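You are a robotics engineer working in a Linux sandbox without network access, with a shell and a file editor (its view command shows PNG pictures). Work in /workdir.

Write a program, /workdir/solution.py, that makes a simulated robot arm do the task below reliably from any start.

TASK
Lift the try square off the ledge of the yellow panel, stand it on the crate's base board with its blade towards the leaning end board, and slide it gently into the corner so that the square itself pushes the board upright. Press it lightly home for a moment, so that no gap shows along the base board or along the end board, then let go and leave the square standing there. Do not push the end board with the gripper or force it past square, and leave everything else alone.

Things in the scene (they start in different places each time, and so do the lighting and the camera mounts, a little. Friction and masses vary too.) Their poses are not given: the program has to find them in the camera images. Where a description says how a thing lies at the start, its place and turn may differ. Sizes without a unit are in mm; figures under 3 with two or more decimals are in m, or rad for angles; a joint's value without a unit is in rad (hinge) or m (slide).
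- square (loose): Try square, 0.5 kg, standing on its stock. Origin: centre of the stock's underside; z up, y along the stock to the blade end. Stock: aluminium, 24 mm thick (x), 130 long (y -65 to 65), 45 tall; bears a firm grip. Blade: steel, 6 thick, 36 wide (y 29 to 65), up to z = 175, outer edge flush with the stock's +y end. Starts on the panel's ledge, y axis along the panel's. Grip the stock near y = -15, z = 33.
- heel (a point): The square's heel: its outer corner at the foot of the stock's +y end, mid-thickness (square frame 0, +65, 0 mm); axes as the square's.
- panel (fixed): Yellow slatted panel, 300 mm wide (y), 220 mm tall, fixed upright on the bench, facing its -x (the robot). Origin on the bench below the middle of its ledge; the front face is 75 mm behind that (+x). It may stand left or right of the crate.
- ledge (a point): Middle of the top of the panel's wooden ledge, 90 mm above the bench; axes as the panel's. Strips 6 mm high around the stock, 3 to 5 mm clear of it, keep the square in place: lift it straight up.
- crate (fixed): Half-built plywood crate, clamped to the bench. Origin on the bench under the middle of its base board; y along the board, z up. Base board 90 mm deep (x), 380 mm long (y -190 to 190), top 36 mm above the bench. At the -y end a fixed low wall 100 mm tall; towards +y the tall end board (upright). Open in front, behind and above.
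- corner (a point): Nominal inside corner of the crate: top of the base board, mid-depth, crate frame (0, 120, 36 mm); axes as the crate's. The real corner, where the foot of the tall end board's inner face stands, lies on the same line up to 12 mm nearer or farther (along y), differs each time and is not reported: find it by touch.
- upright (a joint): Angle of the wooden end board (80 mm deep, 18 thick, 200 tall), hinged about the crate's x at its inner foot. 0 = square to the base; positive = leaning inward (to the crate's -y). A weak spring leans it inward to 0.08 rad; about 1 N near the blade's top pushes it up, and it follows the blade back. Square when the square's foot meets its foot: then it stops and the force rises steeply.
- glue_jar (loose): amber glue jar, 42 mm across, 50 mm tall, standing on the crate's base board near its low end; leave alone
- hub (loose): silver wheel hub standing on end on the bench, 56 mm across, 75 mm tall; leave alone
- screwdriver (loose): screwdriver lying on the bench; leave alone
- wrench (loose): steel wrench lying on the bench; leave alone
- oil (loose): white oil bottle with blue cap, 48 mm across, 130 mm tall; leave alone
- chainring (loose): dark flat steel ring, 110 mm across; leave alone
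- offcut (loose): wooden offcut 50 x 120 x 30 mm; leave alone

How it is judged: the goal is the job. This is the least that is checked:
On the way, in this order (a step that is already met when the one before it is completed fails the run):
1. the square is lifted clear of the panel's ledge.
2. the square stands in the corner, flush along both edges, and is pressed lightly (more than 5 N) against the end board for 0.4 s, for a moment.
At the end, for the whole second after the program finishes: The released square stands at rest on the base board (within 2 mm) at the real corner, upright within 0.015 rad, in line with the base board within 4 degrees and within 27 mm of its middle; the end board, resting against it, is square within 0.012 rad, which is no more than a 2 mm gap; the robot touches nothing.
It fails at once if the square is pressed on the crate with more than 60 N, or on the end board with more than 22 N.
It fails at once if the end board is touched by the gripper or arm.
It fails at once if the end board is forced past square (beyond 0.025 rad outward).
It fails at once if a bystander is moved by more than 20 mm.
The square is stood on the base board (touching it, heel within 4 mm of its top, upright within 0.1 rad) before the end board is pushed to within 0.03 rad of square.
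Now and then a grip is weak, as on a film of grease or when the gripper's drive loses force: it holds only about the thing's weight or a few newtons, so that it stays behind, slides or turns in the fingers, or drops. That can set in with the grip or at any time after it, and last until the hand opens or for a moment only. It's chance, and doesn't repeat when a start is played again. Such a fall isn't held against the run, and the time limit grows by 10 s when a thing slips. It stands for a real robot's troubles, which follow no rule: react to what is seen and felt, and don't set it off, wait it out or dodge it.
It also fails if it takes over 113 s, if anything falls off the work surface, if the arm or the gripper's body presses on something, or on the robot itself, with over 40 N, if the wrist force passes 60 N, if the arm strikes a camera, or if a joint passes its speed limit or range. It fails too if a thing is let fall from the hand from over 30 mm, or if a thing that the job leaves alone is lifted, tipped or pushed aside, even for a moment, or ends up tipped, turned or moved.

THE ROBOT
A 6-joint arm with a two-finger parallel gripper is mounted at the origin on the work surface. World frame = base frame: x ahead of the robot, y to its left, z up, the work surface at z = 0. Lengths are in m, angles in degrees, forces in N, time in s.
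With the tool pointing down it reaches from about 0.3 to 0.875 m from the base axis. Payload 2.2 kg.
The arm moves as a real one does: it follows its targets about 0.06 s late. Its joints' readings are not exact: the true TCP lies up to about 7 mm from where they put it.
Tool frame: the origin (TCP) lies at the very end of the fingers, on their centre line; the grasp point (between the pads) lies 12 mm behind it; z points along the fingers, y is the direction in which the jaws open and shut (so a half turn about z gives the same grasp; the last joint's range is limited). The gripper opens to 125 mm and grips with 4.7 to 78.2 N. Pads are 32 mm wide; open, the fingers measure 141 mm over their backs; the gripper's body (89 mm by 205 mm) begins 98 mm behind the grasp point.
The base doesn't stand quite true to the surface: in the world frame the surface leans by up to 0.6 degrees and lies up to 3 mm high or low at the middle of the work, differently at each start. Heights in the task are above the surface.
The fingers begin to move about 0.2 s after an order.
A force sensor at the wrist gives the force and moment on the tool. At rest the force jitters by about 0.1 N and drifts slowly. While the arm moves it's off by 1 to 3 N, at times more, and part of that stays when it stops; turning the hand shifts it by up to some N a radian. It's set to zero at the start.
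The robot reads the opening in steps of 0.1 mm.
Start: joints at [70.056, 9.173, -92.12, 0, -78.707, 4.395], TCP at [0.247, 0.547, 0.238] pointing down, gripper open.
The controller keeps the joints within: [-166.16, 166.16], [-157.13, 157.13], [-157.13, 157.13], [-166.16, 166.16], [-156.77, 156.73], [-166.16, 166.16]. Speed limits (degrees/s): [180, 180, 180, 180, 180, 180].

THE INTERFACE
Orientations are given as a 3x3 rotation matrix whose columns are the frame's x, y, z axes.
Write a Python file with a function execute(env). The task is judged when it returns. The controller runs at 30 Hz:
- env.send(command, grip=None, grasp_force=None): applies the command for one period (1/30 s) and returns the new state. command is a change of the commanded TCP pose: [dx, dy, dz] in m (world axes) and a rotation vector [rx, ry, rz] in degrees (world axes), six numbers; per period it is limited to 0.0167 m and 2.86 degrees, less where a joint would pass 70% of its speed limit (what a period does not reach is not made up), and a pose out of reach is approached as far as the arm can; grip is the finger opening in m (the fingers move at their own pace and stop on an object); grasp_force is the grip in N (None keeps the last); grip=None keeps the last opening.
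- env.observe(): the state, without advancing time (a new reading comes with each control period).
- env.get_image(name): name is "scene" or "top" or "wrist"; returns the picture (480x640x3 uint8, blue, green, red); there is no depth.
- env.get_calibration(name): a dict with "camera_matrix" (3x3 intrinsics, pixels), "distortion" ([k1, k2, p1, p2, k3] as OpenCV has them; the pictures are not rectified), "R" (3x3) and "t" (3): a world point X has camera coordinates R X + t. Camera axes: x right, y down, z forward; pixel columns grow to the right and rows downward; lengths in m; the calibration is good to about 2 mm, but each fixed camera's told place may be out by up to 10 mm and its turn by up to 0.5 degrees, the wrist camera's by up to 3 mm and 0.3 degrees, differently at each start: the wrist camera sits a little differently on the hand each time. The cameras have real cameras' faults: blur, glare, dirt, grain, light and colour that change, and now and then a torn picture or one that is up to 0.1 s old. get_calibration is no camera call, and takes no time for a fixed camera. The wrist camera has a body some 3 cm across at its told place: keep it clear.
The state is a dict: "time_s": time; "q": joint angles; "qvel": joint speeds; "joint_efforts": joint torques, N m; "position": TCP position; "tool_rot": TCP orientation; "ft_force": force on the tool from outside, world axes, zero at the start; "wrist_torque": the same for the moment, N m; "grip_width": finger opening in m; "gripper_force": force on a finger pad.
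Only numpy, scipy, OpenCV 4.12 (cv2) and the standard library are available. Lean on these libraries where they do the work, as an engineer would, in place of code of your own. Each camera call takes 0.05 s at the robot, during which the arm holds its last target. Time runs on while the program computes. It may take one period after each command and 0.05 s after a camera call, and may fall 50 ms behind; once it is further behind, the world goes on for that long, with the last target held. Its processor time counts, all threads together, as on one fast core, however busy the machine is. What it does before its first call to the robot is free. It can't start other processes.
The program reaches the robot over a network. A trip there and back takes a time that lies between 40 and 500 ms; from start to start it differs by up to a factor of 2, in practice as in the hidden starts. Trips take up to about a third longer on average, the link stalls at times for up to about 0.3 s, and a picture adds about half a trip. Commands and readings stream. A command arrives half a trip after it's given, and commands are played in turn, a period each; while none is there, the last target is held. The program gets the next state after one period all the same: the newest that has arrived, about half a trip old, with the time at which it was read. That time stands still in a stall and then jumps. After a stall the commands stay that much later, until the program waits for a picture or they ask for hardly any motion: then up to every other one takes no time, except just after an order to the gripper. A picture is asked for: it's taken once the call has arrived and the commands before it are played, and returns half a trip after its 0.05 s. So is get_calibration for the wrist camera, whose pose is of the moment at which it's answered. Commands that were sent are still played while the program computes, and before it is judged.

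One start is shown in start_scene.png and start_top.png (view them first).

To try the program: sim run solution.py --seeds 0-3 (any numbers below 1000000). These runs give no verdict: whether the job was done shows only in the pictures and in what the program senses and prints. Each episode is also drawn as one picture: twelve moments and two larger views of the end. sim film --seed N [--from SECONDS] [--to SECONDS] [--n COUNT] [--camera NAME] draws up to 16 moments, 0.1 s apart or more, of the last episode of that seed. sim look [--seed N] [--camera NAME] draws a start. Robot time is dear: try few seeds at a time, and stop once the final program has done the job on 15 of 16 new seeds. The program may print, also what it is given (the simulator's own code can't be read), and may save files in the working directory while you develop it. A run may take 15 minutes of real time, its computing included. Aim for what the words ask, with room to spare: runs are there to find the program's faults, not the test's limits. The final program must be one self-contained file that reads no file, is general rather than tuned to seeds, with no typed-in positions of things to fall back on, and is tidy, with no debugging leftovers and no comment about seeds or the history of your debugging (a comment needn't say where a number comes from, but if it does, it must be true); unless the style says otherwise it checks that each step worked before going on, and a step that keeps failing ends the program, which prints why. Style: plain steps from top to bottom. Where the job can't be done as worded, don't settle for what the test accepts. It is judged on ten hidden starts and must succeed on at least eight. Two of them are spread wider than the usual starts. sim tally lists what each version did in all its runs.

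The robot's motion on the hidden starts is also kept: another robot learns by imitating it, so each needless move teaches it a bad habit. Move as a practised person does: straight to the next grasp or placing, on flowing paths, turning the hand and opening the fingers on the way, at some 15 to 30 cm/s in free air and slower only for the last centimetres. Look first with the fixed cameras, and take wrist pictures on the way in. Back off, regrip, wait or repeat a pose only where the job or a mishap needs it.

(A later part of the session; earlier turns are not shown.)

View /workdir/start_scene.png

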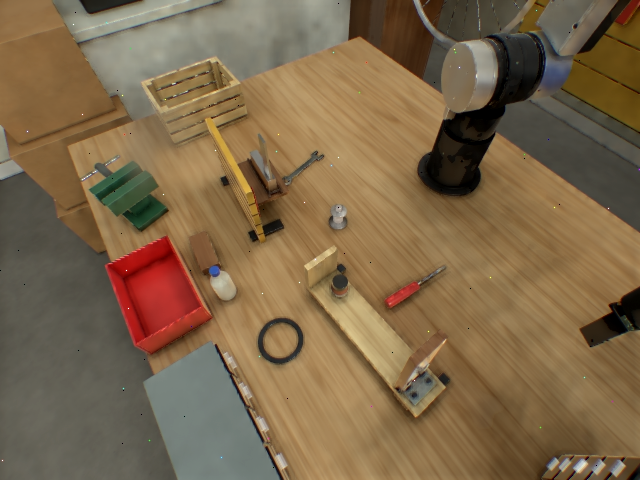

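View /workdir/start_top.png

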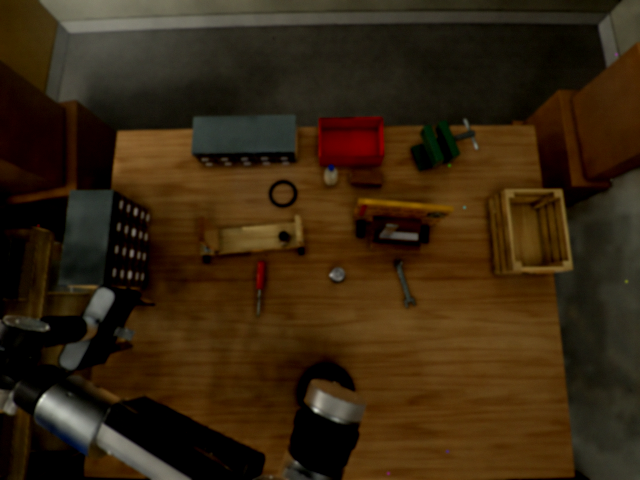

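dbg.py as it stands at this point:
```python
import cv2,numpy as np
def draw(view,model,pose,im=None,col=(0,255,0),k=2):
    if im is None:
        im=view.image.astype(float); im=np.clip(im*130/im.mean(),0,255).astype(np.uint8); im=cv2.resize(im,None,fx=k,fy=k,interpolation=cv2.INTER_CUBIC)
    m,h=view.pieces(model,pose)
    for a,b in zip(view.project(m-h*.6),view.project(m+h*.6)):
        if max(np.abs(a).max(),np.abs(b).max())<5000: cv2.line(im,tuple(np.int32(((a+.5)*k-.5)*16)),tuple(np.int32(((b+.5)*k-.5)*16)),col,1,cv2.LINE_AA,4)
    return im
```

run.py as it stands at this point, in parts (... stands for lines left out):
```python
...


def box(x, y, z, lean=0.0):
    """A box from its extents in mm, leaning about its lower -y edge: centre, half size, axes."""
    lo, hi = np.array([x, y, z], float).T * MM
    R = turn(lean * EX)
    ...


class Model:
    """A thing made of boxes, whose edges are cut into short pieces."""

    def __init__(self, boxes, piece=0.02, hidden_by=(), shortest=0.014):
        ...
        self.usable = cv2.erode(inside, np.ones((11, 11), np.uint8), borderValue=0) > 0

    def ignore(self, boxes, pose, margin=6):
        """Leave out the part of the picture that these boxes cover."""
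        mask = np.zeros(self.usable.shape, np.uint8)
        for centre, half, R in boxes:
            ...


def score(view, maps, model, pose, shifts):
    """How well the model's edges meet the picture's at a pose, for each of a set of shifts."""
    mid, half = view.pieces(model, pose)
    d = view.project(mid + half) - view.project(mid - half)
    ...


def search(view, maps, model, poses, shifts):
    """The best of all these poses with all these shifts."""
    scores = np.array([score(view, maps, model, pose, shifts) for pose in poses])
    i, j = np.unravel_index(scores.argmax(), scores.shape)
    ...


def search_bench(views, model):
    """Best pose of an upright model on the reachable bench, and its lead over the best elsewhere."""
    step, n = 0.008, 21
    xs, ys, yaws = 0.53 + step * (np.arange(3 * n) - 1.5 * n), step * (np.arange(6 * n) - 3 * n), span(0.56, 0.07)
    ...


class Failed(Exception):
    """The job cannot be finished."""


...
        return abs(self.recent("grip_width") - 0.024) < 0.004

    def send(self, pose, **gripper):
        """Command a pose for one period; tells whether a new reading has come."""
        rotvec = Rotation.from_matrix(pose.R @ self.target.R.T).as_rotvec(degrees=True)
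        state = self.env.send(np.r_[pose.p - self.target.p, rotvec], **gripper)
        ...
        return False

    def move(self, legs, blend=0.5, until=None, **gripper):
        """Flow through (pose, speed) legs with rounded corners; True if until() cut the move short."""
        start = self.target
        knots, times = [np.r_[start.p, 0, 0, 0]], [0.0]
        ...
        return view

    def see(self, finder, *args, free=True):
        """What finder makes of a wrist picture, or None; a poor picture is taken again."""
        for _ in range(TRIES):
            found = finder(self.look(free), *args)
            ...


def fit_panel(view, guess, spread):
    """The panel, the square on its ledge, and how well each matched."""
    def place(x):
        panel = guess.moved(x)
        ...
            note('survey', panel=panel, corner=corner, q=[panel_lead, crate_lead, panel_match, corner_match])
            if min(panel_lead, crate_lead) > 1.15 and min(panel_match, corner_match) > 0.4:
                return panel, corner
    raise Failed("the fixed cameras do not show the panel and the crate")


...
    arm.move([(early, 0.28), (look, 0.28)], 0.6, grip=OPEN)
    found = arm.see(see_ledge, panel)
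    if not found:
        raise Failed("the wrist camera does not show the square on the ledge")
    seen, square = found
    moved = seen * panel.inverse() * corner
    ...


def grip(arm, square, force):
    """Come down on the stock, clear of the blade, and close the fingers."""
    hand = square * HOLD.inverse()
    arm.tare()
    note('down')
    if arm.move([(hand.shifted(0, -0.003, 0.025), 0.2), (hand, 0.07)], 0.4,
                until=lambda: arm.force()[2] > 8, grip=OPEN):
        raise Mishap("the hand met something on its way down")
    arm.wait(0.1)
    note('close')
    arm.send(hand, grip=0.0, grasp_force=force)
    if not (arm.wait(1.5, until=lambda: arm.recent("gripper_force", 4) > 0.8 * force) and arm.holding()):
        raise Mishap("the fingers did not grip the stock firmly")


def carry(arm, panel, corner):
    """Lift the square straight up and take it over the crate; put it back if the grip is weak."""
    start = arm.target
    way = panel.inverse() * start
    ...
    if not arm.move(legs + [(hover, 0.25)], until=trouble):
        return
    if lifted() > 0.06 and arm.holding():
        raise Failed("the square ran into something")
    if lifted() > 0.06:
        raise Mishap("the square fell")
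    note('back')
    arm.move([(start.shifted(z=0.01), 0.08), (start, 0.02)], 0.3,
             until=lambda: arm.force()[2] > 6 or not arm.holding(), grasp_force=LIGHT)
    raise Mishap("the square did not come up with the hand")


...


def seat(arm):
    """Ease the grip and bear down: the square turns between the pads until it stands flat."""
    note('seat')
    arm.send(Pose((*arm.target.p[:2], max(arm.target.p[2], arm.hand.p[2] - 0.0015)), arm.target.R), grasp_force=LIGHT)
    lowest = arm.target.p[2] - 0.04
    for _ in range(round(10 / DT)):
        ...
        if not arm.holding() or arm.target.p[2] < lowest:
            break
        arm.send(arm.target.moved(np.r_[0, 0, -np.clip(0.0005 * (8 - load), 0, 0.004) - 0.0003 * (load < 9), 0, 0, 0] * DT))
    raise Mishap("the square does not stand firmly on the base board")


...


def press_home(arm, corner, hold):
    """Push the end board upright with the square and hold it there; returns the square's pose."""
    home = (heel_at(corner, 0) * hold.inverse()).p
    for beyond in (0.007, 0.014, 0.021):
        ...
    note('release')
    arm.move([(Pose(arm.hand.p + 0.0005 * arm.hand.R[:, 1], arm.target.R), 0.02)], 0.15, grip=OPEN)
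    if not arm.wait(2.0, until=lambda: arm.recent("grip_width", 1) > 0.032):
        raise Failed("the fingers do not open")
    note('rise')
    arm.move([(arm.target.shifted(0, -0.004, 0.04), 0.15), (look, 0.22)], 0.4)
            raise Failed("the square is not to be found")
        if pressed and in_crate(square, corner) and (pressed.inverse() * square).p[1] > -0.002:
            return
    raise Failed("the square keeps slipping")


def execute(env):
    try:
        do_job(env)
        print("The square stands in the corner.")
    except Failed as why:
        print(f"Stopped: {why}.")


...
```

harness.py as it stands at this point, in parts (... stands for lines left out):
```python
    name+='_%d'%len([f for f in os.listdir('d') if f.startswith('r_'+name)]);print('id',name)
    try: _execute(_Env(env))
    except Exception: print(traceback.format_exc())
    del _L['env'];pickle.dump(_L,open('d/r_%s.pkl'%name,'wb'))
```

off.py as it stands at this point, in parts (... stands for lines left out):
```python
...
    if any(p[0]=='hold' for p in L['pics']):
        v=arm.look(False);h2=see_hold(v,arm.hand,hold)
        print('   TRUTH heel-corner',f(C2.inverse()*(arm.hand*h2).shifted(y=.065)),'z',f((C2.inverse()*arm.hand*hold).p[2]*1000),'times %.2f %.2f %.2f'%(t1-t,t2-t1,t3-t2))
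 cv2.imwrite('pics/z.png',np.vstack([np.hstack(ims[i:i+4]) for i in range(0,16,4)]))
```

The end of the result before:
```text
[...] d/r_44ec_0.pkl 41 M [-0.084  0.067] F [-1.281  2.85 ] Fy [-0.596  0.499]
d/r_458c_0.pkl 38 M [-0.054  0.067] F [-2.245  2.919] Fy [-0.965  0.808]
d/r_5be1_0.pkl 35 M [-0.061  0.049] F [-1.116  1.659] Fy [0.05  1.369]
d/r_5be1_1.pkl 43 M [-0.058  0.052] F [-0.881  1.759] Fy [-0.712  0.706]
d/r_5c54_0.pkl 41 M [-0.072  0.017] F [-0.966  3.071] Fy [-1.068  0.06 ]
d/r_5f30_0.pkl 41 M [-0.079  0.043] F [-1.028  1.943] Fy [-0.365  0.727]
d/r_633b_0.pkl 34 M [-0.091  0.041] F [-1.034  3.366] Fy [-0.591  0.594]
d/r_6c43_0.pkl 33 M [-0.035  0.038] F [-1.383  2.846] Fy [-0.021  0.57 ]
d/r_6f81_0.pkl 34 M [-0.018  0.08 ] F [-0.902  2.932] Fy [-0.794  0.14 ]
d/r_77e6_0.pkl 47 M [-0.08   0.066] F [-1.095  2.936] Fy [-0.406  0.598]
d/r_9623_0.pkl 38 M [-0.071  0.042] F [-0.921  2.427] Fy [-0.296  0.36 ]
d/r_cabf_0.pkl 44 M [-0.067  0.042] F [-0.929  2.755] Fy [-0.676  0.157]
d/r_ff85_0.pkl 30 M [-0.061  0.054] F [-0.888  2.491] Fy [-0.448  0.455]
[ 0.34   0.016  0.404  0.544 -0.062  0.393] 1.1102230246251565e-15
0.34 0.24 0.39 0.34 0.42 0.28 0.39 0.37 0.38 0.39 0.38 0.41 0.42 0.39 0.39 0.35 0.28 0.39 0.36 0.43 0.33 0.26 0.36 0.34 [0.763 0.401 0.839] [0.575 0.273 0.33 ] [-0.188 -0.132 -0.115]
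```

```bash
cd /workdir; cat > src.py <<'E'
"""Take the try square off its ledge and press it into the corner of the crate.

Things are found by matching the edges of box models to the pictures; the base board and the
corner are found by touch. do_job(), at the end, lists the steps. Lengths are in m, angles in rad.
"""
import cv2
import numpy as np
from scipy import ndimage
from scipy.spatial.transform import Rotation

MM = 1e-3
DT = 1 / 30
EX, EY, EZ = np.eye(3)
TRIES = 3


class Failed(Exception):
    """The job cannot be finished."""


class Mishap(Exception):
    """A step did not work; the square has to be let go, found and gripped again."""


# ------------------------------------------------------------------ geometry

def turn(rotvec):
    return Rotation.from_rotvec(rotvec).as_matrix()


def grid(*axes):
    return np.stack(np.meshgrid(*axes, indexing="ij"), -1).reshape(-1, len(axes))


def span(reach, step):
    return step * np.arange(-round(reach / step), round(reach / step) + 1)


class Pose:
    """Place and turn of a frame."""

    def __init__(self, p, R=np.eye(3)):
        self.p, self.R = np.array(p, float), np.array(R, float)

    def __mul__(self, other):
        return Pose(self.p + self.R @ other.p, self.R @ other.R)

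    def inverse(self):
        return Pose(-self.R.T @ self.p, self.R.T)

    def apply(self, points):
        return points @ self.R.T + self.p

    def shifted(self, x=0.0, y=0.0, z=0.0):
        """Moved along its own axes."""
        return self * Pose((x, y, z))

    def moved(self, shift, rotvec=(0, 0, 0)):
        """Moved along, and turned about, the world's axes."""
        return Pose(self.p + shift, turn(rotvec) @ self.R)

    def at_height(self, z):
        return Pose((*self.p[:2], z), self.R)

    @property
    def yaw(self):
        return np.arctan2(self.R[1, 0], self.R[0, 0])

    @property
    def pitch(self):
        """Turn about its own x; negative where a square's blade tips forward."""
        return np.arctan2(self.R[2, 1], self.R[2, 2])


def yawed(pose, angles):
    return [pose.moved(0, angle * EZ) for angle in angles]


def box(x, y, z, lean=0.0):
    """A box from its extents in mm, leaning about its lower -y edge: centre, half size, axes."""
    lo, hi = np.sort([x, y, z]).T * MM
    R = turn(lean * EX)
    return lo + R @ (hi - lo) / 2, (hi - lo) / 2, R


def points_in(boxes, step):
    """Points that fill the boxes, corners included."""
    return np.vstack([centre + grid(*(np.linspace(-h, h, int(2 * h / step) + 2) for h in half)) @ R.T
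                      for centre, half, R in boxes])


class Model:
    """A thing made of boxes, whose edges are cut into short pieces."""

    def __init__(self, boxes, piece=0.02, hidden_by=(), shortest=0.014):
        self.solids = [np.array(a) for a in zip(*boxes, *hidden_by)]
        rows = []
        for centre, half, R in boxes:
            for i, j, k in ((0, 1, 2), (1, 2, 0), (2, 0, 1)):
                if 2 * half[i] < shortest:
                    continue
                n = max(1, round(2 * half[i] / piece))
                for a, b, s in grid((-1, 1), (-1, 1), (2 * np.arange(n) + 1) / n - 1):
                    mid = centre + R[:, [i, j, k]] @ (half[[i, j, k]] * (s, a, b))
                    rows.append((mid, R[:, i] * half[i] / n, a * R[:, j], b * R[:, k]))
        self.mid, self.half, self.face_a, self.face_b = np.array(rows).transpose(1, 0, 2)

    def seen_from(self, eye):
        """Middles and half lengths of the pieces that show from a point in the model's frame."""
        ray = eye - self.mid
        front = np.maximum((ray * self.face_a).sum(1), (ray * self.face_b).sum(1)) > 0
        mid, half, ray = self.mid[front], self.half[front], ray[front]
        centre, size, R = self.solids
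        start, along = (mid[None] - centre[:, None]) @ R, ray[None] @ R + 1e-9
        size = size[:, None] - 0.2 * MM
        t0, t1 = (-size - start) / along, (size - start) / along
        enter, leave = np.minimum(t0, t1).max(2), np.maximum(t0, t1).min(2)
        clear = ~((enter < leave) & (leave > 0)).any(0)
        return mid[clear], half[clear]


# ------------------------------------------------------------------ the things and the hand

def square_boxes(lift=0):
    return [box((-12, 12), (-65, 65), (lift, lift + 45)),           # stock
            box((-3, 3), (29, 65), (lift + 45, lift + 175))]        # blade


def finger_boxes(opening):
    gap = opening / MM / 2
    return [box((side * gap, side * (gap + thick)), (-16, 16), z)
            for side in (-1, 1) for thick, z in ((10, (0, 60)), (16, (60, 110)))]


SQUARE_BOXES = square_boxes()
PANEL_BOXES = [
    box((75, 91), (-150, 150), (0, 220)),                           # slatted board
    box((-38, 75), (-85, 85), (78, 90)),                            # ledge
    box((10, 116), (105, 135), (0, 12)),                            # feet
    box((10, 116), (-135, -105), (0, 12)),
]
BASE_BOXES = [
    box((-45, 45), (-190, 190), (18, 36)),                          # base board
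    box((-45, 45), (-190, -178), (36, 136)),                        # low wall
    box((-72, -45), (168, 188), (0, 15)),                           # clamps
    box((-72, -45), (-188, -168), (0, 15)),
]
END_BOXES = [
    box((-40, 40), (120, 138), (36, 236), lean=0.08),               # end board
    box((-35, 35), (145, 177), (36, 39)),                           # hinge plate
]
JAR_BOX = box((-21, 21), (-160, -118), (36, 86))

SQUARE = Model(SQUARE_BOXES, 0.010, shortest=0.005)
ROUGH_SQUARE = Model(SQUARE_BOXES, 0.022)
PANEL = Model(PANEL_BOXES, hidden_by=square_boxes(90))
LOADED_PANEL = Model(PANEL_BOXES + square_boxes(90), 0.035)
BASE = Model(BASE_BOXES, hidden_by=END_BOXES + [JAR_BOX])
END = Model(END_BOXES, 0.012, hidden_by=BASE_BOXES)
CRATE = Model(BASE_BOXES + END_BOXES, 0.035, hidden_by=[JAR_BOX])

LEDGE_TOP = 0.090
CORNER = Pose((0, 0.120, 0.036))                # in the crate's frame
HEEL = 0.065                                    # along the square's y
ON_EDGE = Pose((0, 0, HEEL), turn(-np.pi / 2 * EX))     # the square resting on its blade's outer edge
WEIGHT = 4.9

# The hand's frame sits at the TCP with the axes of a square held upright: x across the jaws,
# y towards the wrist camera, z up the fingers. A "hold" is the square's pose in that frame.
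TOOL_TO_HAND = np.array([[0.0, 1, 0], [1, 0, 0], [0, 0, -1]])
HOLD = Pose((0, 0.021, -0.025))                 # keeps the gripper's body off the blade and the panel
PAD = np.array([0, 0, 0.010])                   # what the square turns about when it slips
STEEPEST = 0.85                                 # the most that the hand is tilted
OPEN = 0.055
FIRM, LIGHT = 75.0, 22.0                        # grips: for carrying, and for letting the square settle
PRESS = 8.5                                     # N on the end board
WRIST_GIVE = np.radians(0.033)                  # per N of push
HAND_POINTS = points_in(finger_boxes(OPEN) + [
    box((-103, 103), (-44, 44), (110, 230)),                        # body
    box((0, 37), (50, 87), (185, 222)),                             # camera
    box((-55, 55), (-55, 55), (230, 440)),                          # wrist
], 0.014)


def pitched(hold, angle):
    """A hold after the square has turned between the pads."""
    return Pose(PAD, turn(angle * EX)) * hold.moved(-PAD)


# ------------------------------------------------------------------ matching models to pictures

class View:
    """A rectified picture with its camera, as log brightness and two colour ratios."""

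    def __init__(self, image, cal):
        self.K, self.camera = cal["camera_matrix"], Pose(cal["t"], cal["R"])
        self.eye = self.camera.inverse().p
        rectified = cv2.undistort(cv2.medianBlur(image, 3), self.K, cal["distortion"])
        self.image = rectified  # DEV
        b, g, r = cv2.split(np.log(rectified + np.float32(0.2 * image.mean() + 2)))
        self.colour = cv2.merge([(b + g + r) / 3, 2 * (r - g), 1.5 * (g - b)])
        inside = cv2.undistort(np.ones(image.shape[:2], np.uint8), self.K, cal["distortion"])
        self.usable = cv2.erode(inside, np.ones((11, 11), np.uint8), borderValue=0) > 0

    def project(self, points):
        c = self.camera.apply(points) @ self.K.T
        return c[..., :2] / np.maximum(c[..., 2:], 1e-3)

    def pieces(self, model, pose):
        mid, half = model.seen_from(pose.inverse().apply(self.eye))
        return pose.apply(mid), half @ pose.R.T

    def ignore(self, boxes, pose):
        """Leave out the part of the picture that these boxes cover."""
        mask = np.zeros(self.usable.shape, np.uint8)
        for one in boxes:
            corners = self.project(pose.apply(points_in([one], 1.0)))
            cv2.fillConvexPoly(mask, cv2.convexHull(np.clip(corners, -5000, 5000).astype(np.int32)), 1)
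        self.usable &= cv2.dilate(mask, np.ones((13, 13), np.uint8)) == 0

    def edge_maps(self, slack):
        """For eight directions, how much the pixels within slack stand out as an edge."""
        smooth = cv2.GaussianBlur(self.colour, (0, 0), 0.8)
        gx, gy = (cv2.Sobel(smooth, cv2.CV_32F, *d, scale=1 / 8) for d in ((1, 0), (0, 1)))
        xx, xy, yy = (cv2.GaussianBlur(cv2.transform(a, np.ones((1, 3))), (0, 0), 1.0)
                      for a in (gx * gx, gx * gy, gy * gy))
        scale = 1 / (xx + yy + max(6 * float(np.median((xx + yy)[::4, ::4])), 0.02 ** 2))
        cos, sin = (yy - xx) * scale, -2 * xy * scale
        maps = []
        for doubled in np.arange(8, dtype=np.float32) * np.pi / 4:
            edge = np.maximum(cos * np.cos(doubled) + sin * np.sin(doubled), 0) ** 2
            edge = cv2.dilate(edge, np.ones((slack, slack), np.uint8))
            maps.append((edge - cv2.blur(edge, (31, 31))) * self.usable)
        return np.array(maps)


def score(view, maps, model, pose, shifts):
    """How well the model's edges meet the picture's at a pose, for each of a set of shifts."""
    mid, half = view.pieces(model, pose)
    d = view.project(mid + half) - view.project(mid - half)
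    weight = np.minimum(np.linalg.norm(d, axis=1), 40).astype(np.float32)
    direction = np.rint(np.arctan2(d[:, 1], d[:, 0]) * 8 / np.pi).astype(np.int32) % 8
    u, v, w = (np.float32(view.K @ view.camera.apply(mid).T)[:, None, :]
               + np.float32(view.K @ view.camera.R @ shifts.T)[:, :, None])
    _, rows, cols = maps.shape
    u = np.clip(u / w + 0.5, 0, cols - 1).astype(np.int32)
    v = np.clip(v / w + 0.5, 0, rows - 1).astype(np.int32)
    return maps.take((direction * rows + v) * cols + u) @ weight / weight.sum()


def search(view, maps, model, poses, shifts):
    """The best of all these poses with all these shifts."""
    scores = np.array([score(view, maps, model, pose, shifts) for pose in poses])
    i, j = np.unravel_index(scores.argmax(), scores.shape)
    return poses[i].moved(shifts[j])


def search_bench(views, model):
    """Best pose of an upright model on the reachable bench, and its lead over the best elsewhere."""
    step, n = 0.008, 21
    xs, ys = 0.28 + step * np.arange(3 * n), step * (np.arange(6 * n) - 3 * n)
    yaws, tile = span(0.56, 0.07), span(step * (n // 2), step)
    shifts = grid(tile, tile, [0])
    total = 0
    for view, maps in views:
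        scores = np.array([
            np.block([[score(view, maps, model, Pose((x, y, 0), turn(yaw * EZ)), shifts).reshape(n, n)
                       for y in ys[n // 2::n]] for x in xs[n // 2::n]]) for yaw in yaws])
        total = total + ndimage.maximum_filter(scores, (1, 3, 3)) + 0.1 * scores   # cameras disagree a little
    k, i, j = np.unravel_index(total.argmax(), total.shape)
    best = total[k, i, j]
    total[:, max(i - 6, 0):i + 7, max(j - 8, 0):j + 9] = 0
    return Pose((xs[i], ys[j], 0), turn(yaws[k] * EZ)), best / max(total.max(), 1e-6)


def nearest_edges(view, centre, half, normal, radius):
    """For pieces of edge in the picture: how far across a real edge lies, and how clear it is (0 to 1)."""
    across, along = span(12, 0.5), np.linspace(-0.8, 0.8, 7)
    taps = centre[:, None, None] + half[:, None, None] * along[:, None, None] + normal[:, None, None] * across[:, None]
    strips = cv2.remap(view.colour, np.float32(taps).reshape(-1, len(across), 2), None, cv2.INTER_LINEAR)
    profile = strips.reshape(len(centre), len(along), -1, 3).mean(1)
    slope = 2 * np.linalg.norm(ndimage.gaussian_filter1d(profile, 1.4, axis=1, order=1), axis=2)
    strength = slope ** 2 / (slope ** 2 + max(3 * np.median(slope), 0.02) ** 2)
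    left, right = np.roll(slope, 1, 1), np.roll(slope, -1, 1)
    merit = ((slope > left) & (slope >= right)) * strength * np.exp(-0.5 * (across / radius) ** 2)
    pick = np.arange(len(centre)), merit.argmax(1)
    bend = np.minimum(left - 2 * slope + right, -1e-9)[pick]
    offset = across[pick[1]] + np.clip(0.25 * (left - right)[pick] / bend, -0.25, 0.25)
    return offset, strength[pick] * (merit[pick] > 0.01)


def fit(view, place, spread):
    """Pull the edges of the (model, pose) parts place(x) onto the picture's, x being 0 +- spread.

    Returns x and, for each part, the share of its visible edges that found a match."""
    spread = np.array(spread, float)
    x = np.zeros(len(spread))
    for radius in (4, 3, 2, 1.5, 1.2, 1.2):
        seen = [model.seen_from(pose.inverse().apply(view.eye)) for model, pose in place(x * spread)]
        owner = np.concatenate([np.full(len(mid), i) for i, (mid, _) in enumerate(seen)])

        def pixels(x, end=0):
            return view.project(np.vstack([pose.apply(mid + end * half)
                                           for (mid, half), (_, pose) in zip(seen, place(x * spread))]))

        centre, half = pixels(x), (pixels(x, 1) - pixels(x, -1)) / 2
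        length = np.linalg.norm(half, axis=1) + 1e-9
        normal = half[:, ::-1] * (1, -1) / length[:, None]
        ok = length > 1.5
        for end in (centre - half, centre + half):
            u, v = np.clip(end, 0, np.array(view.usable.shape[::-1]) - 1).astype(int).T
            ok &= view.usable[v, u]
        if ok.sum() < 6:
            return x * spread, np.zeros(len(seen))
        J = np.stack([((pixels(x + 0.01 * e) - centre) * normal).sum(1)[ok] / 0.01 for e in np.eye(len(x))], 1)
        offset, strength = nearest_edges(view, centre[ok], half[ok], normal[ok], radius)
        step = np.zeros(len(x))
        for _ in range(4):
            w = np.sqrt(strength / (1 + ((J @ step - offset) / (0.5 * radius)) ** 2))
            step = np.linalg.lstsq(np.vstack([J * w[:, None], np.eye(len(x))]), np.r_[offset * w, -x], rcond=None)[0]
        x = x + step
    hit = (np.abs(J @ step - offset) < 1.3) & (strength > 0.3)
    found, shown = (np.bincount(owner[ok], np.minimum(2 * length[ok], 40) * h, len(seen)) for h in (hit, 1))
    return x * spread, found / np.maximum(shown, 60)


def fit_panel(view, guess, spread):
    """The panel, the square on its ledge, and how well each matched."""
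    def place(x):
        panel = guess.moved(x[:3], x[3:6])
        return [(PANEL, panel), (SQUARE, panel * Pose((x[6], x[7], LEDGE_TOP), turn(x[8] * EZ)))]
    x, match = fit(view, place, spread)
    (_, panel), (_, square) = place(x)
    return panel, square, match


def fit_corner(view, guess, offset, spread):
    """The real corner, about offset along the base board from the nominal one, and its match."""
    def place(x):
        crate = guess.moved(x[:3], x[3:6]) * CORNER.inverse()
        return [(END, crate), (BASE, crate.shifted(y=x[6] - offset))]
    x, match = fit(view, place, [*spread, 0.008])
    return guess.moved(x[:3], x[3:6]), match[0]


def fit_square(view, guess, spread):
    """The square and how well it matched."""
    x, match = fit(view, lambda x: [(SQUARE, guess * Pose(x[:3], turn(x[3:])))], spread)
    return guess * Pose(x[:3], turn(x[3:])), match[0]


# ------------------------------------------------------------------ what a wrist picture shows (or None)

def see_ledge(view, guess):
    """The panel and the square on it."""
    shifts = grid(span(0.028, 0.002), span(0.028, 0.002), [-0.012, -0.004, 0.004])
    rough = search(view, view.edge_maps(5), LOADED_PANEL, yawed(guess, span(0.05, 0.025)), shifts)
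    panel, square, match = fit_panel(view, rough, [0.01, 0.01, 0.01, 0.008, 0.008, 0.05, 0.003, 0.003, 0.02])
    note('ledge', view, [(PANEL, panel), (SQUARE, square)], panel=panel, rel=panel.inverse() * square, q=match)
    return (panel, square) if match.min() > 0.45 else None


def see_corner(view, guess):
    """The corner."""
    shifts = grid(span(0.016, 0.001), span(0.016, 0.001), [0]) @ guess.R.T
    end = search(view, view.edge_maps(3), END, [guess * CORNER.inverse()], shifts)
    corner, match = fit_corner(view, end * CORNER, 0.0, [0.003, 0.003, 0.003, 0.002, 0.002, 0.01])
    note('corner', view, [(END, corner * CORNER.inverse())], d=guess.inverse() * corner, q=match)
    return corner if match > 0.4 else None


def see_hold(view, hand, hold):
    """How the square sits between the fingers, where it may have slid or turned."""
    maps = view.edge_maps(5)
    near = ([pitched(hold, a) for a in span(0.03, 0.015)],
            grid(span(0.004, 0.0004), span(0.003, 0.001), span(0.003, 0.0015)))
    far = ([pitched(hold, a - hold.pitch) for a in np.r_[-2.3:-0.5:0.04, -0.5:0.15:0.02]],
           grid(span(0.0032, 0.0008), span(0.018, 0.002), span(0.016, 0.002) - 0.004))
    best, best_match = None, 0.62
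    for holds, shifts in (near, far):
        rough = search(view, maps, SQUARE, [hand * h for h in holds], shifts @ hand.R.T)
        square, match = fit_square(view, rough, [0.003, 0.004, 0.004, 0.02, 0.005, 0.005])
        note('inhand', view, [(SQUARE, square)], hold=hand.inverse() * square, q=match)
        if match > best_match:
            best, best_match = hand.inverse() * square, match
        if match > 0.78:
            break
    return best


def see_square(view, guess):
    """The square, close to where it is expected."""
    shifts = grid(span(0.012, 0.001), span(0.03, 0.001), span(0.004, 0.004))
    rough = search(view, view.edge_maps(3), SQUARE, yawed(guess, span(0.09, 0.03)), shifts @ turn(guess.yaw * EZ).T)
    square, match = fit_square(view, rough, [0.003, 0.003, 0.004, 0.005, 0.005, 0.02])
    note('square', view, [(SQUARE, square)], d=guess.inverse() * square, q=match)
    return square if match > 0.68 else None


def see_fallen(view, below):
    """The square around a point of the bench: standing, on its edge, or propped up a little from either."""
    warmth = cv2.GaussianBlur(view.colour[..., 1] / 2 + view.colour[..., 2] / 1.5, (0, 0), 1.5)
    wood = np.median(warmth[view.usable])
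    metal = (warmth < wood - max(0.4 * wood, 0.06)) & view.usable
    near_metal = cv2.dilate(np.uint8(metal), np.ones((9, 9), np.uint8))
    coarse, fine = view.edge_maps(7) * near_metal, view.edge_maps(3) * near_metal
    rests = [(rest, z) for rest in (0, -np.pi / 2) for z in (0, CORNER.p[2], LEDGE_TOP)]
    rests += [(rest + prop, 0) for rest in (0, -np.pi / 2) for prop in (-0.25, 0.25)]
    wide = grid(span(0.13, 0.005), span(0.2, 0.005), [0])
    close = grid(span(0.009, 0.0015), span(0.009, 0.0015), span(0.005, 0.005))
    best, best_match = None, 0.68
    for pitch, z in rests:
        rest = Pose(below.p, below.R @ turn(pitch * EX))
        rest = rest.moved((z + below.p[2] - rest.apply(points_in(SQUARE_BOXES, 1.0))[:, 2].min()) * EZ)
        rough = search(view, coarse, ROUGH_SQUARE, yawed(rest, span(1.2, 0.08)), wide)
        poses = yawed(rough, span(0.06, 0.02))
        rough = search(view, fine, SQUARE, [p * Pose((0, 0, 0), turn(a * EX)) for p in poses for a in span(0.08, 0.08)], close)
        square, match = fit_square(view, rough, [0.004, 0.004, 0.004, 0.05, 0.02, 0.02])
        u, v = np.clip(view.project(square.apply(points_in(SQUARE_BOXES, 0.02))), 0, (639, 479)).astype(int).T
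        match *= min(1.0, near_metal[v, u].mean() / 0.75)
        note('fallen', view, [(SQUARE, square)], rest=[pitch, z], sq=square, q=match)
        if match > best_match:
            best, best_match = square, match
    return best


# ------------------------------------------------------------------ the bench

class Bench:
    """Where the panel and the crate's corner are, first from the fixed cameras."""

    def __init__(self, env):
        shifts, turns = grid(span(0.016, 0.002), span(0.016, 0.002), [0]), span(0.04, 0.02)
        spread = [0.005, 0.005, 0.001, 0.001, 0.001, 0.03]
        for _ in range(TRIES):
            views = [View(env.get_image(name), env.get_calibration(name)) for name in ("scene", "top")]
            views = [(view, view.edge_maps(3)) for view in views]
            rough_panel, panel_lead = search_bench(views, LOADED_PANEL)
            rough_crate, crate_lead = search_bench(views, CRATE)
            for self.view, maps in views:
                panel = search(self.view, maps, LOADED_PANEL, yawed(rough_panel, turns), shifts)
                self.panel, _, (panel_match, _) = fit_panel(self.view, panel, spread + [0.002, 0.002, 0.001])
                crate = search(self.view, maps, BASE, yawed(rough_crate, turns), shifts)
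                end = search(self.view, maps, END, [crate], np.outer(span(0.014, 0.001), crate.R[:, 1]))
                self.corner, corner_match = fit_corner(self.view, end * CORNER, (crate.inverse() * end).p[1], spread)
                note('survey', panel=self.panel, corner=self.corner, q=[panel_lead, crate_lead, panel_match, corner_match])
                if min(panel_lead, crate_lead) > 1.15 and min(panel_match, corner_match) > 0.4:
                    return
        raise Failed("the fixed cameras do not show the panel and the crate")

    def correct(self, panel):
        """Take over a closer sight of the panel; the fixed camera is out about as much at the crate."""
        height = (panel * self.panel.inverse() * self.corner).p[2]
        corner = Pose(self.corner.p + panel.p - self.panel.p, turn((self.corner.yaw - self.panel.yaw) * EZ) @ panel.R)
        self.panel, self.corner = panel, corner.at_height(height)

    def under(self, point):
        """The bench below a point, with the crate's axes."""
        return Pose((*point[:2], self.corner.p[2] - CORNER.p[2]), self.corner.R)

    def stand(self, gap, height=0.0):
        """The square upright and in line with the corner, its heel a gap short of it."""
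        return self.corner.shifted(0, -HEEL - gap, height)

    def on_ledge(self, square):
        place = self.panel.inverse() * square
        return np.linalg.norm(place.p - LEDGE_TOP * EZ) < 0.015 and abs(place.pitch) < 0.1

    def in_crate(self, square):
        """Whether the square stands on the base board, ready to be slid home."""
        heel = self.corner.inverse() * square.shifted(y=HEEL)
        return np.all(np.abs([*heel.p, heel.yaw, heel.pitch]) < (0.018, 0.09, 0.015, 0.035, 0.05))

    def room_for(self, hand):
        """Whether the open hand can come to this pose, along its fingers, and touch no fixture."""
        crate = self.corner * CORNER.inverse()
        fixtures = (self.panel, PANEL_BOXES, 0.003), (crate, BASE_BOXES + END_BOXES + [JAR_BOX], 0.008)
        points = np.vstack([hand.shifted(z=z).apply(HAND_POINTS) for z in (0, 0.05, 0.1, 0.15)])
        return not any(np.all(np.abs((pose.inverse().apply(points) - centre) @ R) < half + margin, 1).any()
                       for pose, boxes, margin in fixtures for centre, half, R in boxes)

    def free_spot(self):
        """The nearest patch of bare bench, on the robot's side of the crate, that takes the square on its edge."""
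        step = 0.005
        xs, ys = step * np.arange(130), span(0.7, step)
        points = grid(xs, ys, [0])
        pixels = np.float32(self.view.project(points)).reshape(len(xs), len(ys), 2)
        colour = cv2.remap(cv2.GaussianBlur(self.view.colour, (0, 0), 1.0), pixels, None, cv2.INTER_LINEAR,
                           borderValue=(9, 9, 9))
        odd = np.linalg.norm((colour - np.median(colour, (0, 1)))[..., 1:], axis=2) > 0.3
        odd |= np.linalg.norm(colour - ndimage.median_filter(colour, (15, 15, 1)), axis=2) > 0.25
        bare = ~ndimage.maximum_filter(odd, (round(0.13 / step), round(0.28 / step)), mode="constant", cval=1)
        self.odd, self.bare = odd, bare  # DEV
        ok = (bare.ravel() & (np.linalg.norm(points, axis=1) > 0.36)
              & (points[:, 0] < min(self.panel.p[0], self.corner.p[0]) - 0.13))
        if not ok.any():
            raise Failed("there is no free spot to put the square down")
        nearest = points[ok][np.linalg.norm(points[ok] - self.corner.p, axis=1).argmin()]
        return Pose(self.under(nearest).p, turn(-self.corner.yaw * EZ) @ self.corner.R).shifted(y=-0.088) * ON_EDGE


# ------------------------------------------------------------------ the arm

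class Arm:
    """Commands the hand's pose and keeps the readings."""

    def __init__(self, env):
        self.env = env
        self.lens = env.get_calibration("wrist")
        self.states = [env.observe()]
        self.target = self.hand
        self.mount = self.hand.inverse() * Pose(self.lens["t"], self.lens["R"]).inverse()
        self.tare()

    @property
    def hand(self):
        return Pose(self.states[-1]["position"], self.states[-1]["tool_rot"] @ TOOL_TO_HAND)

    def recent(self, key, n=3):
        return np.median([state[key] for state in self.states[-n:]], axis=0)

    def tare(self, n=1):
        self.zero_force, self.zero_moment = self.recent("ft_force", n), self.recent("wrist_torque", n)

    def force(self, n=3):
        return self.recent("ft_force", n) - self.zero_force

    def tipping(self, n=4):
        """The moment about the jaws' axis, less what shaking the hand sideways makes of it."""
        moment = self.recent("wrist_torque", n) - self.zero_moment - np.cross(-0.13 * self.target.R[:, 2], self.force(n))
        return moment @ self.target.R[:, 0]

    def holding(self):
        return abs(self.recent("grip_width") - 0.024) < 0.004

    def last_held(self):
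        """Where the hand last felt the square."""
        return next((s["position"] for s in self.states[::-1] if s["gripper_force"] > 1 and s["grip_width"] > 0.02),
                    self.hand.p)

    def send(self, pose, **gripper):
        """Command a pose for one period; tells whether a new reading has come."""
        rotvec = Rotation.from_matrix(pose.R @ self.target.R.T).as_rotvec(degrees=True)
        state = self.env.send(np.r_[pose.p - self.target.p, rotvec], **gripper)
        self.target = pose
        fresh = state["time_s"] > self.states[-1]["time_s"]
        if fresh:
            self.states.append(state)
        return fresh

    def wait(self, seconds, until=None, **gripper):
        for _ in range(round(seconds / DT)):
            self.send(self.target, **gripper)
            if until and until():
                return True
        return False

    def move(self, legs, blend=0.5, until=None, **gripper):
        """Flow through (pose, speed) legs with rounded corners; True if until() cut the move short."""
        start = self.target
        knots, times = [np.r_[start.p, 0, 0, 0]], [0.0]
        for pose, speed in legs:
            knots.append(np.r_[pose.p, Rotation.from_matrix(pose.R @ start.R.T).as_rotvec()])
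            d = knots[-1] - knots[-2]
            times.append(times[-1] + max(np.linalg.norm(d[:3]) / speed, np.linalg.norm(d[3:]) / 0.9, DT))
        window = np.hanning(round(blend / DT) + 2)[1:-1]
        t = DT * np.arange(2 - len(window), np.ceil(times[-1] / DT) + len(window))
        path = np.stack([np.convolve(np.interp(t, times, k), window / window.sum(), "valid")
                         for k in np.transpose(knots)], 1)
        for point, step in zip(path, np.diff(path, axis=0, prepend=knots[:1])):
            self.send(Pose(point[:3], turn(point[3:]) @ start.R), **gripper)
            if until and until():
                for share in (0.75, 0.5, 0.25):
                    self.send(self.target.moved(share * step[:3], share * step[3:]))
                return True
        return False

    def look(self, free=True):
        """A wrist picture with the hand masked out. At rest in free air, the hand is on its target."""
        self.wait(0.15 * free)
        image = self.env.get_image("wrist")
        self.states.append(self.env.observe())
        if free:
            self.target = self.hand
        camera = (self.hand * self.mount).inverse()
        view = View(image, {**self.lens, "R": camera.R, "t": camera.p})
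        view.ignore(finger_boxes(self.states[-1]["grip_width"]) + [box((-100, 100), (-19, 19), (108, 110))], self.hand)
        return view

    def see(self, finder, free=True, tries=TRIES):
        """What finder makes of a wrist picture, or None; a poor picture is taken again."""
        for _ in range(tries):
            found = finder(self.look(free))
            if found:
                return found
        return None


# ------------------------------------------------------------------ the steps

def approach(arm, bench):
    """Go over the ledge, the fingertips above the blade, and find the square."""
    look = bench.panel.shifted(-0.004, -0.035, 0.288)
    early = Pose(0.75 * arm.target.p + 0.25 * look.p, arm.target.R).at_height(look.p[2])
    note('go')
    arm.move([(early, 0.28), (look, 0.28)], 0.6, grip=OPEN)
    found = arm.see(lambda view: see_ledge(view, bench.panel))
    if not found:
        raise Failed("the wrist camera does not show the square on the ledge")
    bench.correct(found[0])
    return found[1]


def choose_hold(bench, square):
    """The most upright hold for which there is room."""
    if bench.on_ledge(square) or bench.in_crate(square):
        return HOLD
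    for angle in np.arange(0, -2.2, -0.2):
        hold = pitched(HOLD, angle)
        if abs(square.pitch - angle) < STEEPEST and bench.room_for(square * hold.inverse()):
            return hold
    raise Failed("there is no room to grip the square where it has fallen")


def grip(arm, square, hold, force):
    """Come down on the stock, clear of the blade, and close the fingers."""
    hand = square * hold.inverse()
    legs = [(hand.shifted(0, -0.003, 0.025), 0.2), (hand, 0.07)]
    if np.linalg.norm(hand.inverse().apply(arm.target.p)[:2]) > 0.03:
        lined_up = hand.shifted(0, -0.006, 0.15)
        legs = [(lined_up.at_height(max(arm.target.p[2], lined_up.p[2])), 0.2), (lined_up, 0.2), *legs]
    arm.tare()
    note('down')
    if arm.move(legs, 0.4, until=lambda: arm.force(4)[2] > 8, grip=OPEN):
        raise Mishap("the hand met something on its way down")
    note('close')
    arm.wait(1.5, until=lambda: arm.recent("grip_width", 1) < OPEN - 0.001, grip=0.0, grasp_force=force)
    arm.tare(3)
    if not (arm.wait(1.0, until=lambda: arm.recent("gripper_force", 4) > 0.8 * force) and arm.holding()):
        raise Mishap("the fingers did not grip the stock firmly")


def carry(arm, bench, square, hold):
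    """Lift the square straight up and take it over the crate; put it back if the grip is weak."""
    start = arm.target
    from_low_end = bench.on_ledge(square) and bench.panel.inverse().apply(bench.corner.p)[1] > 0
    hover = bench.stand(0.04, 0.195 if from_low_end else 0.235) * hold.inverse()
    legs = [(start.moved(0.025 * EZ), 0.045), (start.moved(0.05 * EZ), 0.15)]
    if bench.on_ledge(square):
        # Keep off the panel, and gain height before the crate's walls.
        x, y, z = bench.panel.inverse().apply(hover.p)
        run, below = (0.2, 0.03) if from_low_end else (-0.11, 0.0)
        legs.append((Pose(bench.panel.apply(np.array([min(0, x * run / y), run, z - below])), start.R), 0.25))
    else:
        legs.append((start.at_height(hover.p[2] + 0.03), 0.25))

    def lifted():
        return arm.hand.p[2] - start.p[2]

    def weak():
        pull = -arm.force(4)[2]
        unloaded = pull < 2.0 or (pull < 3.5 and arm.tipping() > -0.05)
        return arm.recent("gripper_force") < 0.5 * FIRM or (lifted() > 0.004 and unloaded)

    def trouble():
        return not arm.holding() or (lifted() < 0.02 and weak()) or np.linalg.norm(arm.force(6)) > 20

    note('carry')
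    if not arm.move([*legs, (hover, 0.25)], until=trouble):
        return
    note('back', lifted=lifted(), F=arm.force(4), M=arm.tipping(), g=arm.recent("gripper_force"))
    if lifted() < 0.04:
        arm.move([(start.moved(0.01 * EZ), 0.08), (start, 0.02)], 0.3,
                 until=lambda: arm.force()[2] > 6 or not arm.holding(), grasp_force=LIGHT)
        raise Mishap("the square did not come up with the hand")
    if arm.holding():
        raise Failed("the square ran into something")
    raise Mishap("the square fell")


def aim(arm, bench, hold):
    """See how the square sits in the hand, and the corner below it. None if the square does not show."""
    def see_both(view):
        now = see_hold(view, arm.hand, hold)
        if now and now.pitch > -STEEPEST and arm.hand.p[2] > bench.corner.p[2] + 0.19:
            view.ignore(SQUARE_BOXES, arm.hand * now)
            corner = see_corner(view, bench.corner)
            return (now, corner) if corner else None
        return (now, bench.corner) if now else None

    found = arm.see(see_both)
    if not arm.holding():
        raise Mishap("the square fell")
    if not found:
        return None
    now, bench.corner = found
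    return Pose(now.p, turn(now.pitch * (abs(now.pitch) > 0.02) * EX))


def lower(arm, bench, hold):
    """Lower the square onto the base board, just clear of the end board. False if it slips on the way."""
    stand = bench.stand(0.023) * hold.inverse()
    arm.tare()

    def near():
        return arm.hand.p[2] < stand.p[2] + 0.012

    def felt():
        if near():
            return arm.force()[2] > 2.0
        return (arm.recent("gripper_force", 2) < 0.5 * FIRM or abs(arm.tipping(5)) > 0.14
                or arm.force(5)[2] > 4.5)

    note('lower')
    legs = [(stand.moved(z * EZ), speed) for z, speed in ((0.04, 0.18), (0.01, 0.08), (0.004, 0.011), (-0.008, 0.004))
            if stand.p[2] + z < arm.target.p[2]]
    arm.move(legs, until=felt, grasp_force=FIRM)
    return near()


def seat(arm, floor):
    """Ease the grip and bear down: the square turns between the pads until it stands flat.

    The light grip cannot keep it tilted under the load that is waited for."""
    note('seat')
    arm.send(arm.target.at_height(max(arm.target.p[2], arm.hand.p[2] - 0.0015)), grasp_force=LIGHT)
    for _ in range(round(8 / DT)):
        load = arm.force()[2]
        if load > 9 and arm.recent("gripper_force") < 1.5 * LIGHT:
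            arm.send(arm.target.at_height(arm.hand.p[2] + 0.0002))
            return
        if not arm.holding() or arm.target.p[2] < floor:
            break
        arm.send(arm.target.moved(-np.clip(0.0004 * (10 - load), 0, 0.004) * DT * EZ))
    raise Mishap("the square does not stand firmly on the base board")


def park(arm, bench, hold):
    """Put a square that has swung too far down on its edge, where it can be gripped afresh."""
    rest = bench.free_spot()
    hand = rest * pitched(hold, max(0, -np.pi / 2 - hold.pitch)).inverse()
    high = arm.target.at_height(max(arm.target.p[2], rest.p[2] + 0.2))
    front = Pose((max(high.p[0] - 0.14, 0.31), *high.p[1:]), high.R)
    hanging = hand.moved((0, 0.045, 0.06))          # a hanging blade meets the bench about here
    note('park', rest=rest)
    arm.move([(high, 0.1), (front, 0.15), (hanging.at_height(high.p[2]), 0.15), (hanging, 0.12)], 0.7,
             until=lambda: not arm.holding())
    if not arm.holding():
        raise Mishap("the square fell")
    arm.move([(hand.moved(0.01 * EZ), 0.04), (hand.moved(-0.012 * EZ), 0.006)], 0.3, grasp_force=LIGHT,
             until=lambda: arm.force()[2] > 7 + 6 * (arm.hand.p[2] > hand.p[2] + 0.01) or not arm.holding())
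    raise Mishap("the square swung round in the fingers and was put down", rest)


def set_down(arm, bench, hold):
    """Stand the carried square on the base board; returns how it is held."""
    for _ in range(TRIES + 1):
        seen = aim(arm, bench, hold)
        hold = seen or pitched(HOLD, -2.0)
        if hold.pitch < -STEEPEST:
            break
        height = bench.corner.inverse().apply((arm.hand * hold).p)[2]
        if abs((bench.corner.inverse() * arm.hand * hold).pitch) > 0.03:
            note('level')
            arm.move([(bench.stand(0.04, max(height, 0.06)) * hold.inverse(), 0.1)])
        elif lower(arm, bench, hold):
            return hold
    arm.tare()
    park(arm, bench, hold)


def slide(arm, corner, home, beyond):
    """Slide towards the corner under a light load until it resists (True) or the hand is beyond home."""
    across, ahead, up = corner.R.T
    level, p, speed, lean, fresh = arm.target.R, arm.target.p, 0.0, 0.0, True
    floor = p[2] - 0.004
    for _ in range(round(12 / DT)):
        push, load = -arm.force() @ ahead, arm.force() @ up
        wanted = PRESS + 0.35 * np.clip(load, 0, 10)        # allows for friction on the base board
        left = (home - p) @ ahead
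        if push > wanted - 1 and load > 2:
            return True
        if left < -beyond or not arm.holding():
            break
        # Slow down for the corner, and stand still while the readings do.
        speed = fresh * min(speed + 0.002, np.clip((left - 0.001) / 0.4, 0.004, 0.012),
                            (0.0006 if left < 0.004 else 0.002) * (wanted - push))
        sink = fresh * np.clip(0.00013 * (6.0 - load), -0.002, 0.002 * (p[2] > floor))
        lean += 0.2 * (WRIST_GIVE * push - lean)
        p = p + (speed * ahead - sink * up) * DT
        fresh = arm.send(Pose(p, turn(lean * across) @ level))
    return False


def press_home(arm, bench, hold):
    """Push the end board upright with the square and hold it there; returns the square's pose."""
    corner, home = bench.corner, (bench.stand(0) * hold.inverse()).p
    seat(arm, home[2] - 0.009)
    for beyond in (0.007, 0.014, 0.021):
        note('slide')
        resisted = slide(arm, corner, home, beyond)
        note('hold', left=(home - arm.target.p) @ corner.R[:, 1], got=(home - arm.hand.p) @ corner.R[:, 1], resisted=resisted)
        first = len(arm.states)
        arm.wait(0.5 * resisted)
        now = arm.see(lambda view: see_hold(view, arm.hand, hold), free=False)
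        if not now or not arm.holding():
            break
        forces = (np.array([state["ft_force"] for state in arm.states[first:]]) - arm.zero_force) @ corner.R
        on_board = (-forces[:, 1] - 0.35 * np.clip(forces[:, 2], 0, 10)).min()
        square = arm.hand * now
        note('pressed', sq=corner.inverse() * square.shifted(y=HEEL), on_board=on_board, F=forces[-1])
        if resisted and on_board > 5.5 and forces[-1, 2] > 1 and abs((corner.inverse() * square).pitch) < 0.02:
            return square
        if resisted or np.linalg.norm(now.p - hold.p) > 0.003:
            break
    raise Mishap("the square was not pressed home")


def let_go(arm):
    """Take the strain off the arm and open the fingers."""
    note('release')
    arm.wait(DT, grip=OPEN)
    if np.linalg.norm(arm.hand.p - arm.target.p) < 0.008:
        arm.move([(Pose(arm.hand.p + 0.0005 * arm.hand.R[:, 1], arm.target.R), 0.02)], 0.15)
    if not arm.wait(2.0, until=lambda: arm.recent("grip_width", 1) > 0.032):
        raise Failed("the fingers do not open")


def find_square(arm, bench, expected, height):
    """Rise to a height over the bench and find the square, where it is expected or else round about."""
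    held = arm.last_held()
    below = bench.under(expected.p if expected else held)
    note('rise')
    legs = [(arm.target.shifted(0, -0.004, 0.04), 0.15)] if arm.target.p[2] < below.p[2] + height - 0.05 else []
    if expected:
        arm.move([*legs, (below.shifted(0, -0.03, height), 0.22)], 0.4)
        square = arm.see(lambda view: see_square(view, expected), tries=2)
        if square:
            return square
        legs = []
    for x, y in ((0, -0.06), (-0.06, -0.16), (-0.06, 0.06)):
        look = below.shifted(x, y, 0.29)
        arm.move([*legs, (arm.target.at_height(look.p[2]), 0.2), (look, 0.2)])
        square, legs = see_fallen(arm.look(), below), []
        if square:
            return square
    raise Failed("the square is not to be seen, or lies flat where it cannot be gripped")


def do_job(env):
    arm = Arm(env)
    bench = Bench(env)
    square = approach(arm, bench)
    for _ in range(6):
        try:
            hold = choose_hold(bench, square)
            if bench.in_crate(square):
                grip(arm, square, hold, LIGHT)
                arm.zero_force -= WEIGHT * EZ
            else:
                grip(arm, square, hold, FIRM)
                if hold.pitch < -STEEPEST:
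                    arm.zero_force -= WEIGHT * EZ
                    park(arm, bench, hold)
                carry(arm, bench, square, hold)
                hold = set_down(arm, bench, hold)
            pressed = press_home(arm, bench, hold)
        except Mishap as mishap:
            print(f"At {arm.states[-1]['time_s']:.1f} s {mishap.args[0]}.")
            standing = arm.hand * hold if arm.holding() or arm.recent("grip_width") > 0.04 else None
            let_go(arm)
            square = find_square(arm, bench, standing, 0.29)
            continue
        let_go(arm)
        square = find_square(arm, bench, pressed, 0.16)
        note('end', d=pressed.inverse() * square)
        if bench.in_crate(square) and (pressed.inverse() * square).p[1] > -0.0012:
            return
        print("The square did not stay in the corner.")
    raise Failed("the square keeps slipping")


def execute(env):
    try:
        do_job(env)
        print("The square stands in the corner.")
    except Failed as why:
        print(f"Stopped: {why}.")
E
python3 - <<'E'
s=open('/workdir/src.py').read()
# a mishap carries the place where the square should now be
s=s.replace('''    """A step did not work; the square has to be let go, found and gripped again."""
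''','''    """A step did not work; the square has to be let go, found and gripped again."""

    def __init__(self, why, expected=None):
        super().__init__(why)
        self.expected = expected        # where the square should be now, if that is known
''')
s=s.replace('on its way down")','on its way down", square)').replace('the stock firmly")','the stock firmly", square)').replace('come up with the hand")','come up with the hand", square)')
s=s.replace('def seat(arm, floor):','def seat(arm, hold, floor):').replace('firmly on the base board")','firmly on the base board", arm.hand * hold)').replace("seat(arm, home[2]","seat(arm, hold, home[2]")
s=s.replace('raise Mishap("the square was not pressed home")','raise Mishap("the square was not pressed home", bench.stand(0.01))')
s=s.replace('''{mishap.args[0]}.")
            standing = arm.hand * hold if arm.holding() or arm.recent("grip_width") > 0.04 else None
''','''{mishap}.")
''').replace("bench, standing, 0.29)","bench, mishap.expected, 0.29)")
open('/workdir/src.py','w').write(s)
E
cat > mk.sh <<'E'
(cat src.py harness.py; echo "FAULT=${1:-None}") > ${2:-run.py}
grep -v -e '^ *note(' -e '# DEV$' src.py > solution.py
E
cat > off.py <<'E'
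import pickle,glob,time,sys
exec(open('src.py').read())
from dbg import draw
cv2.setNumThreads(1);np.set_printoptions(suppress=True,linewidth=200)
def f(v):
    if isinstance(v,Pose): return '%s%s'%((v.p*1000).round(1),Rotation.from_matrix(v.R).as_rotvec(degrees=True).round(2))
    return str(np.round(np.array(v,float),2))
QUIET=set()
def note(tag,view=None,parts=(),**k):
    if tag not in QUIET: print('  ',tag,' '.join('%s=%s'%(a,f(b)) for a,b in k.items()))
class Env:
    def __init__(s,L): s.L=L;s.st=L['cals']['wrist'];s.pic=None
    def get_calibration(s,n): return s.L['cal'][n]
    def observe(s): return s.st
    def get_image(s,n):
        p=s.pic if n=='wrist' else [p for p in s.L['pics'] if p[1]==n][0];s.st=p[3];return p[2]
def load(name):
    L=pickle.load(open('d/r_%s.pkl'%name,'rb'));e=Env(L);arm=Arm(e);b=Bench(e);W=[p for p in L['pics'] if p[1]=='wrist']
    def view(i): e.pic=W[i];return arm.look(False)
    b.correct(see_ledge(view(0),b.panel)[0]);return L,arm,b,view,W
def mont(ims,n):
    ims=ims+[ims[0]*0]*(-len(ims)%n);cv2.imwrite('pics/z.png',np.vstack([np.hstack(ims[i:i+n]) for i in range(0,len(ims),n)]))
E
cat > t4.py <<'E'
from off import *
import off;off.QUIET|={'survey','ledge'}
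ims=[]
for n in 'b0d1_0 2fe7_0 8555_0 1bee_0 8bac_0 8ff2_0'.split():
    print(n);L,arm,b,view,W=load(n);v=view(-1);t=time.process_time()
    S=see_fallen(v,b.under(arm.hand.p));print(time.process_time()-t)
    ims.append(draw(v,SQUARE,S,k=1) if S else v.image)
    if S:
        try: print('hold',choose_hold(b,S).pitch)
        except Failed as e: print(e)
    if n=='b0d1_0':
        v=view(1);h=see_hold(v,arm.hand,HOLD);keep=draw(v,SQUARE,arm.hand*h,k=1) if h else v.image
    try: R=b.free_spot();im=draw(b.view,SQUARE,R,k=1);print('spot',R.p)
    except Failed as e: print(e);im=b.view.image.copy()
    im[-130:,:281]=np.dstack([b.odd*255,b.bare*255,b.odd*255])[::-1,::-1];ims.append(im)
mont(ims+[keep],4)
E
OMP_NUM_THREADS=1 python3 t4.py
```

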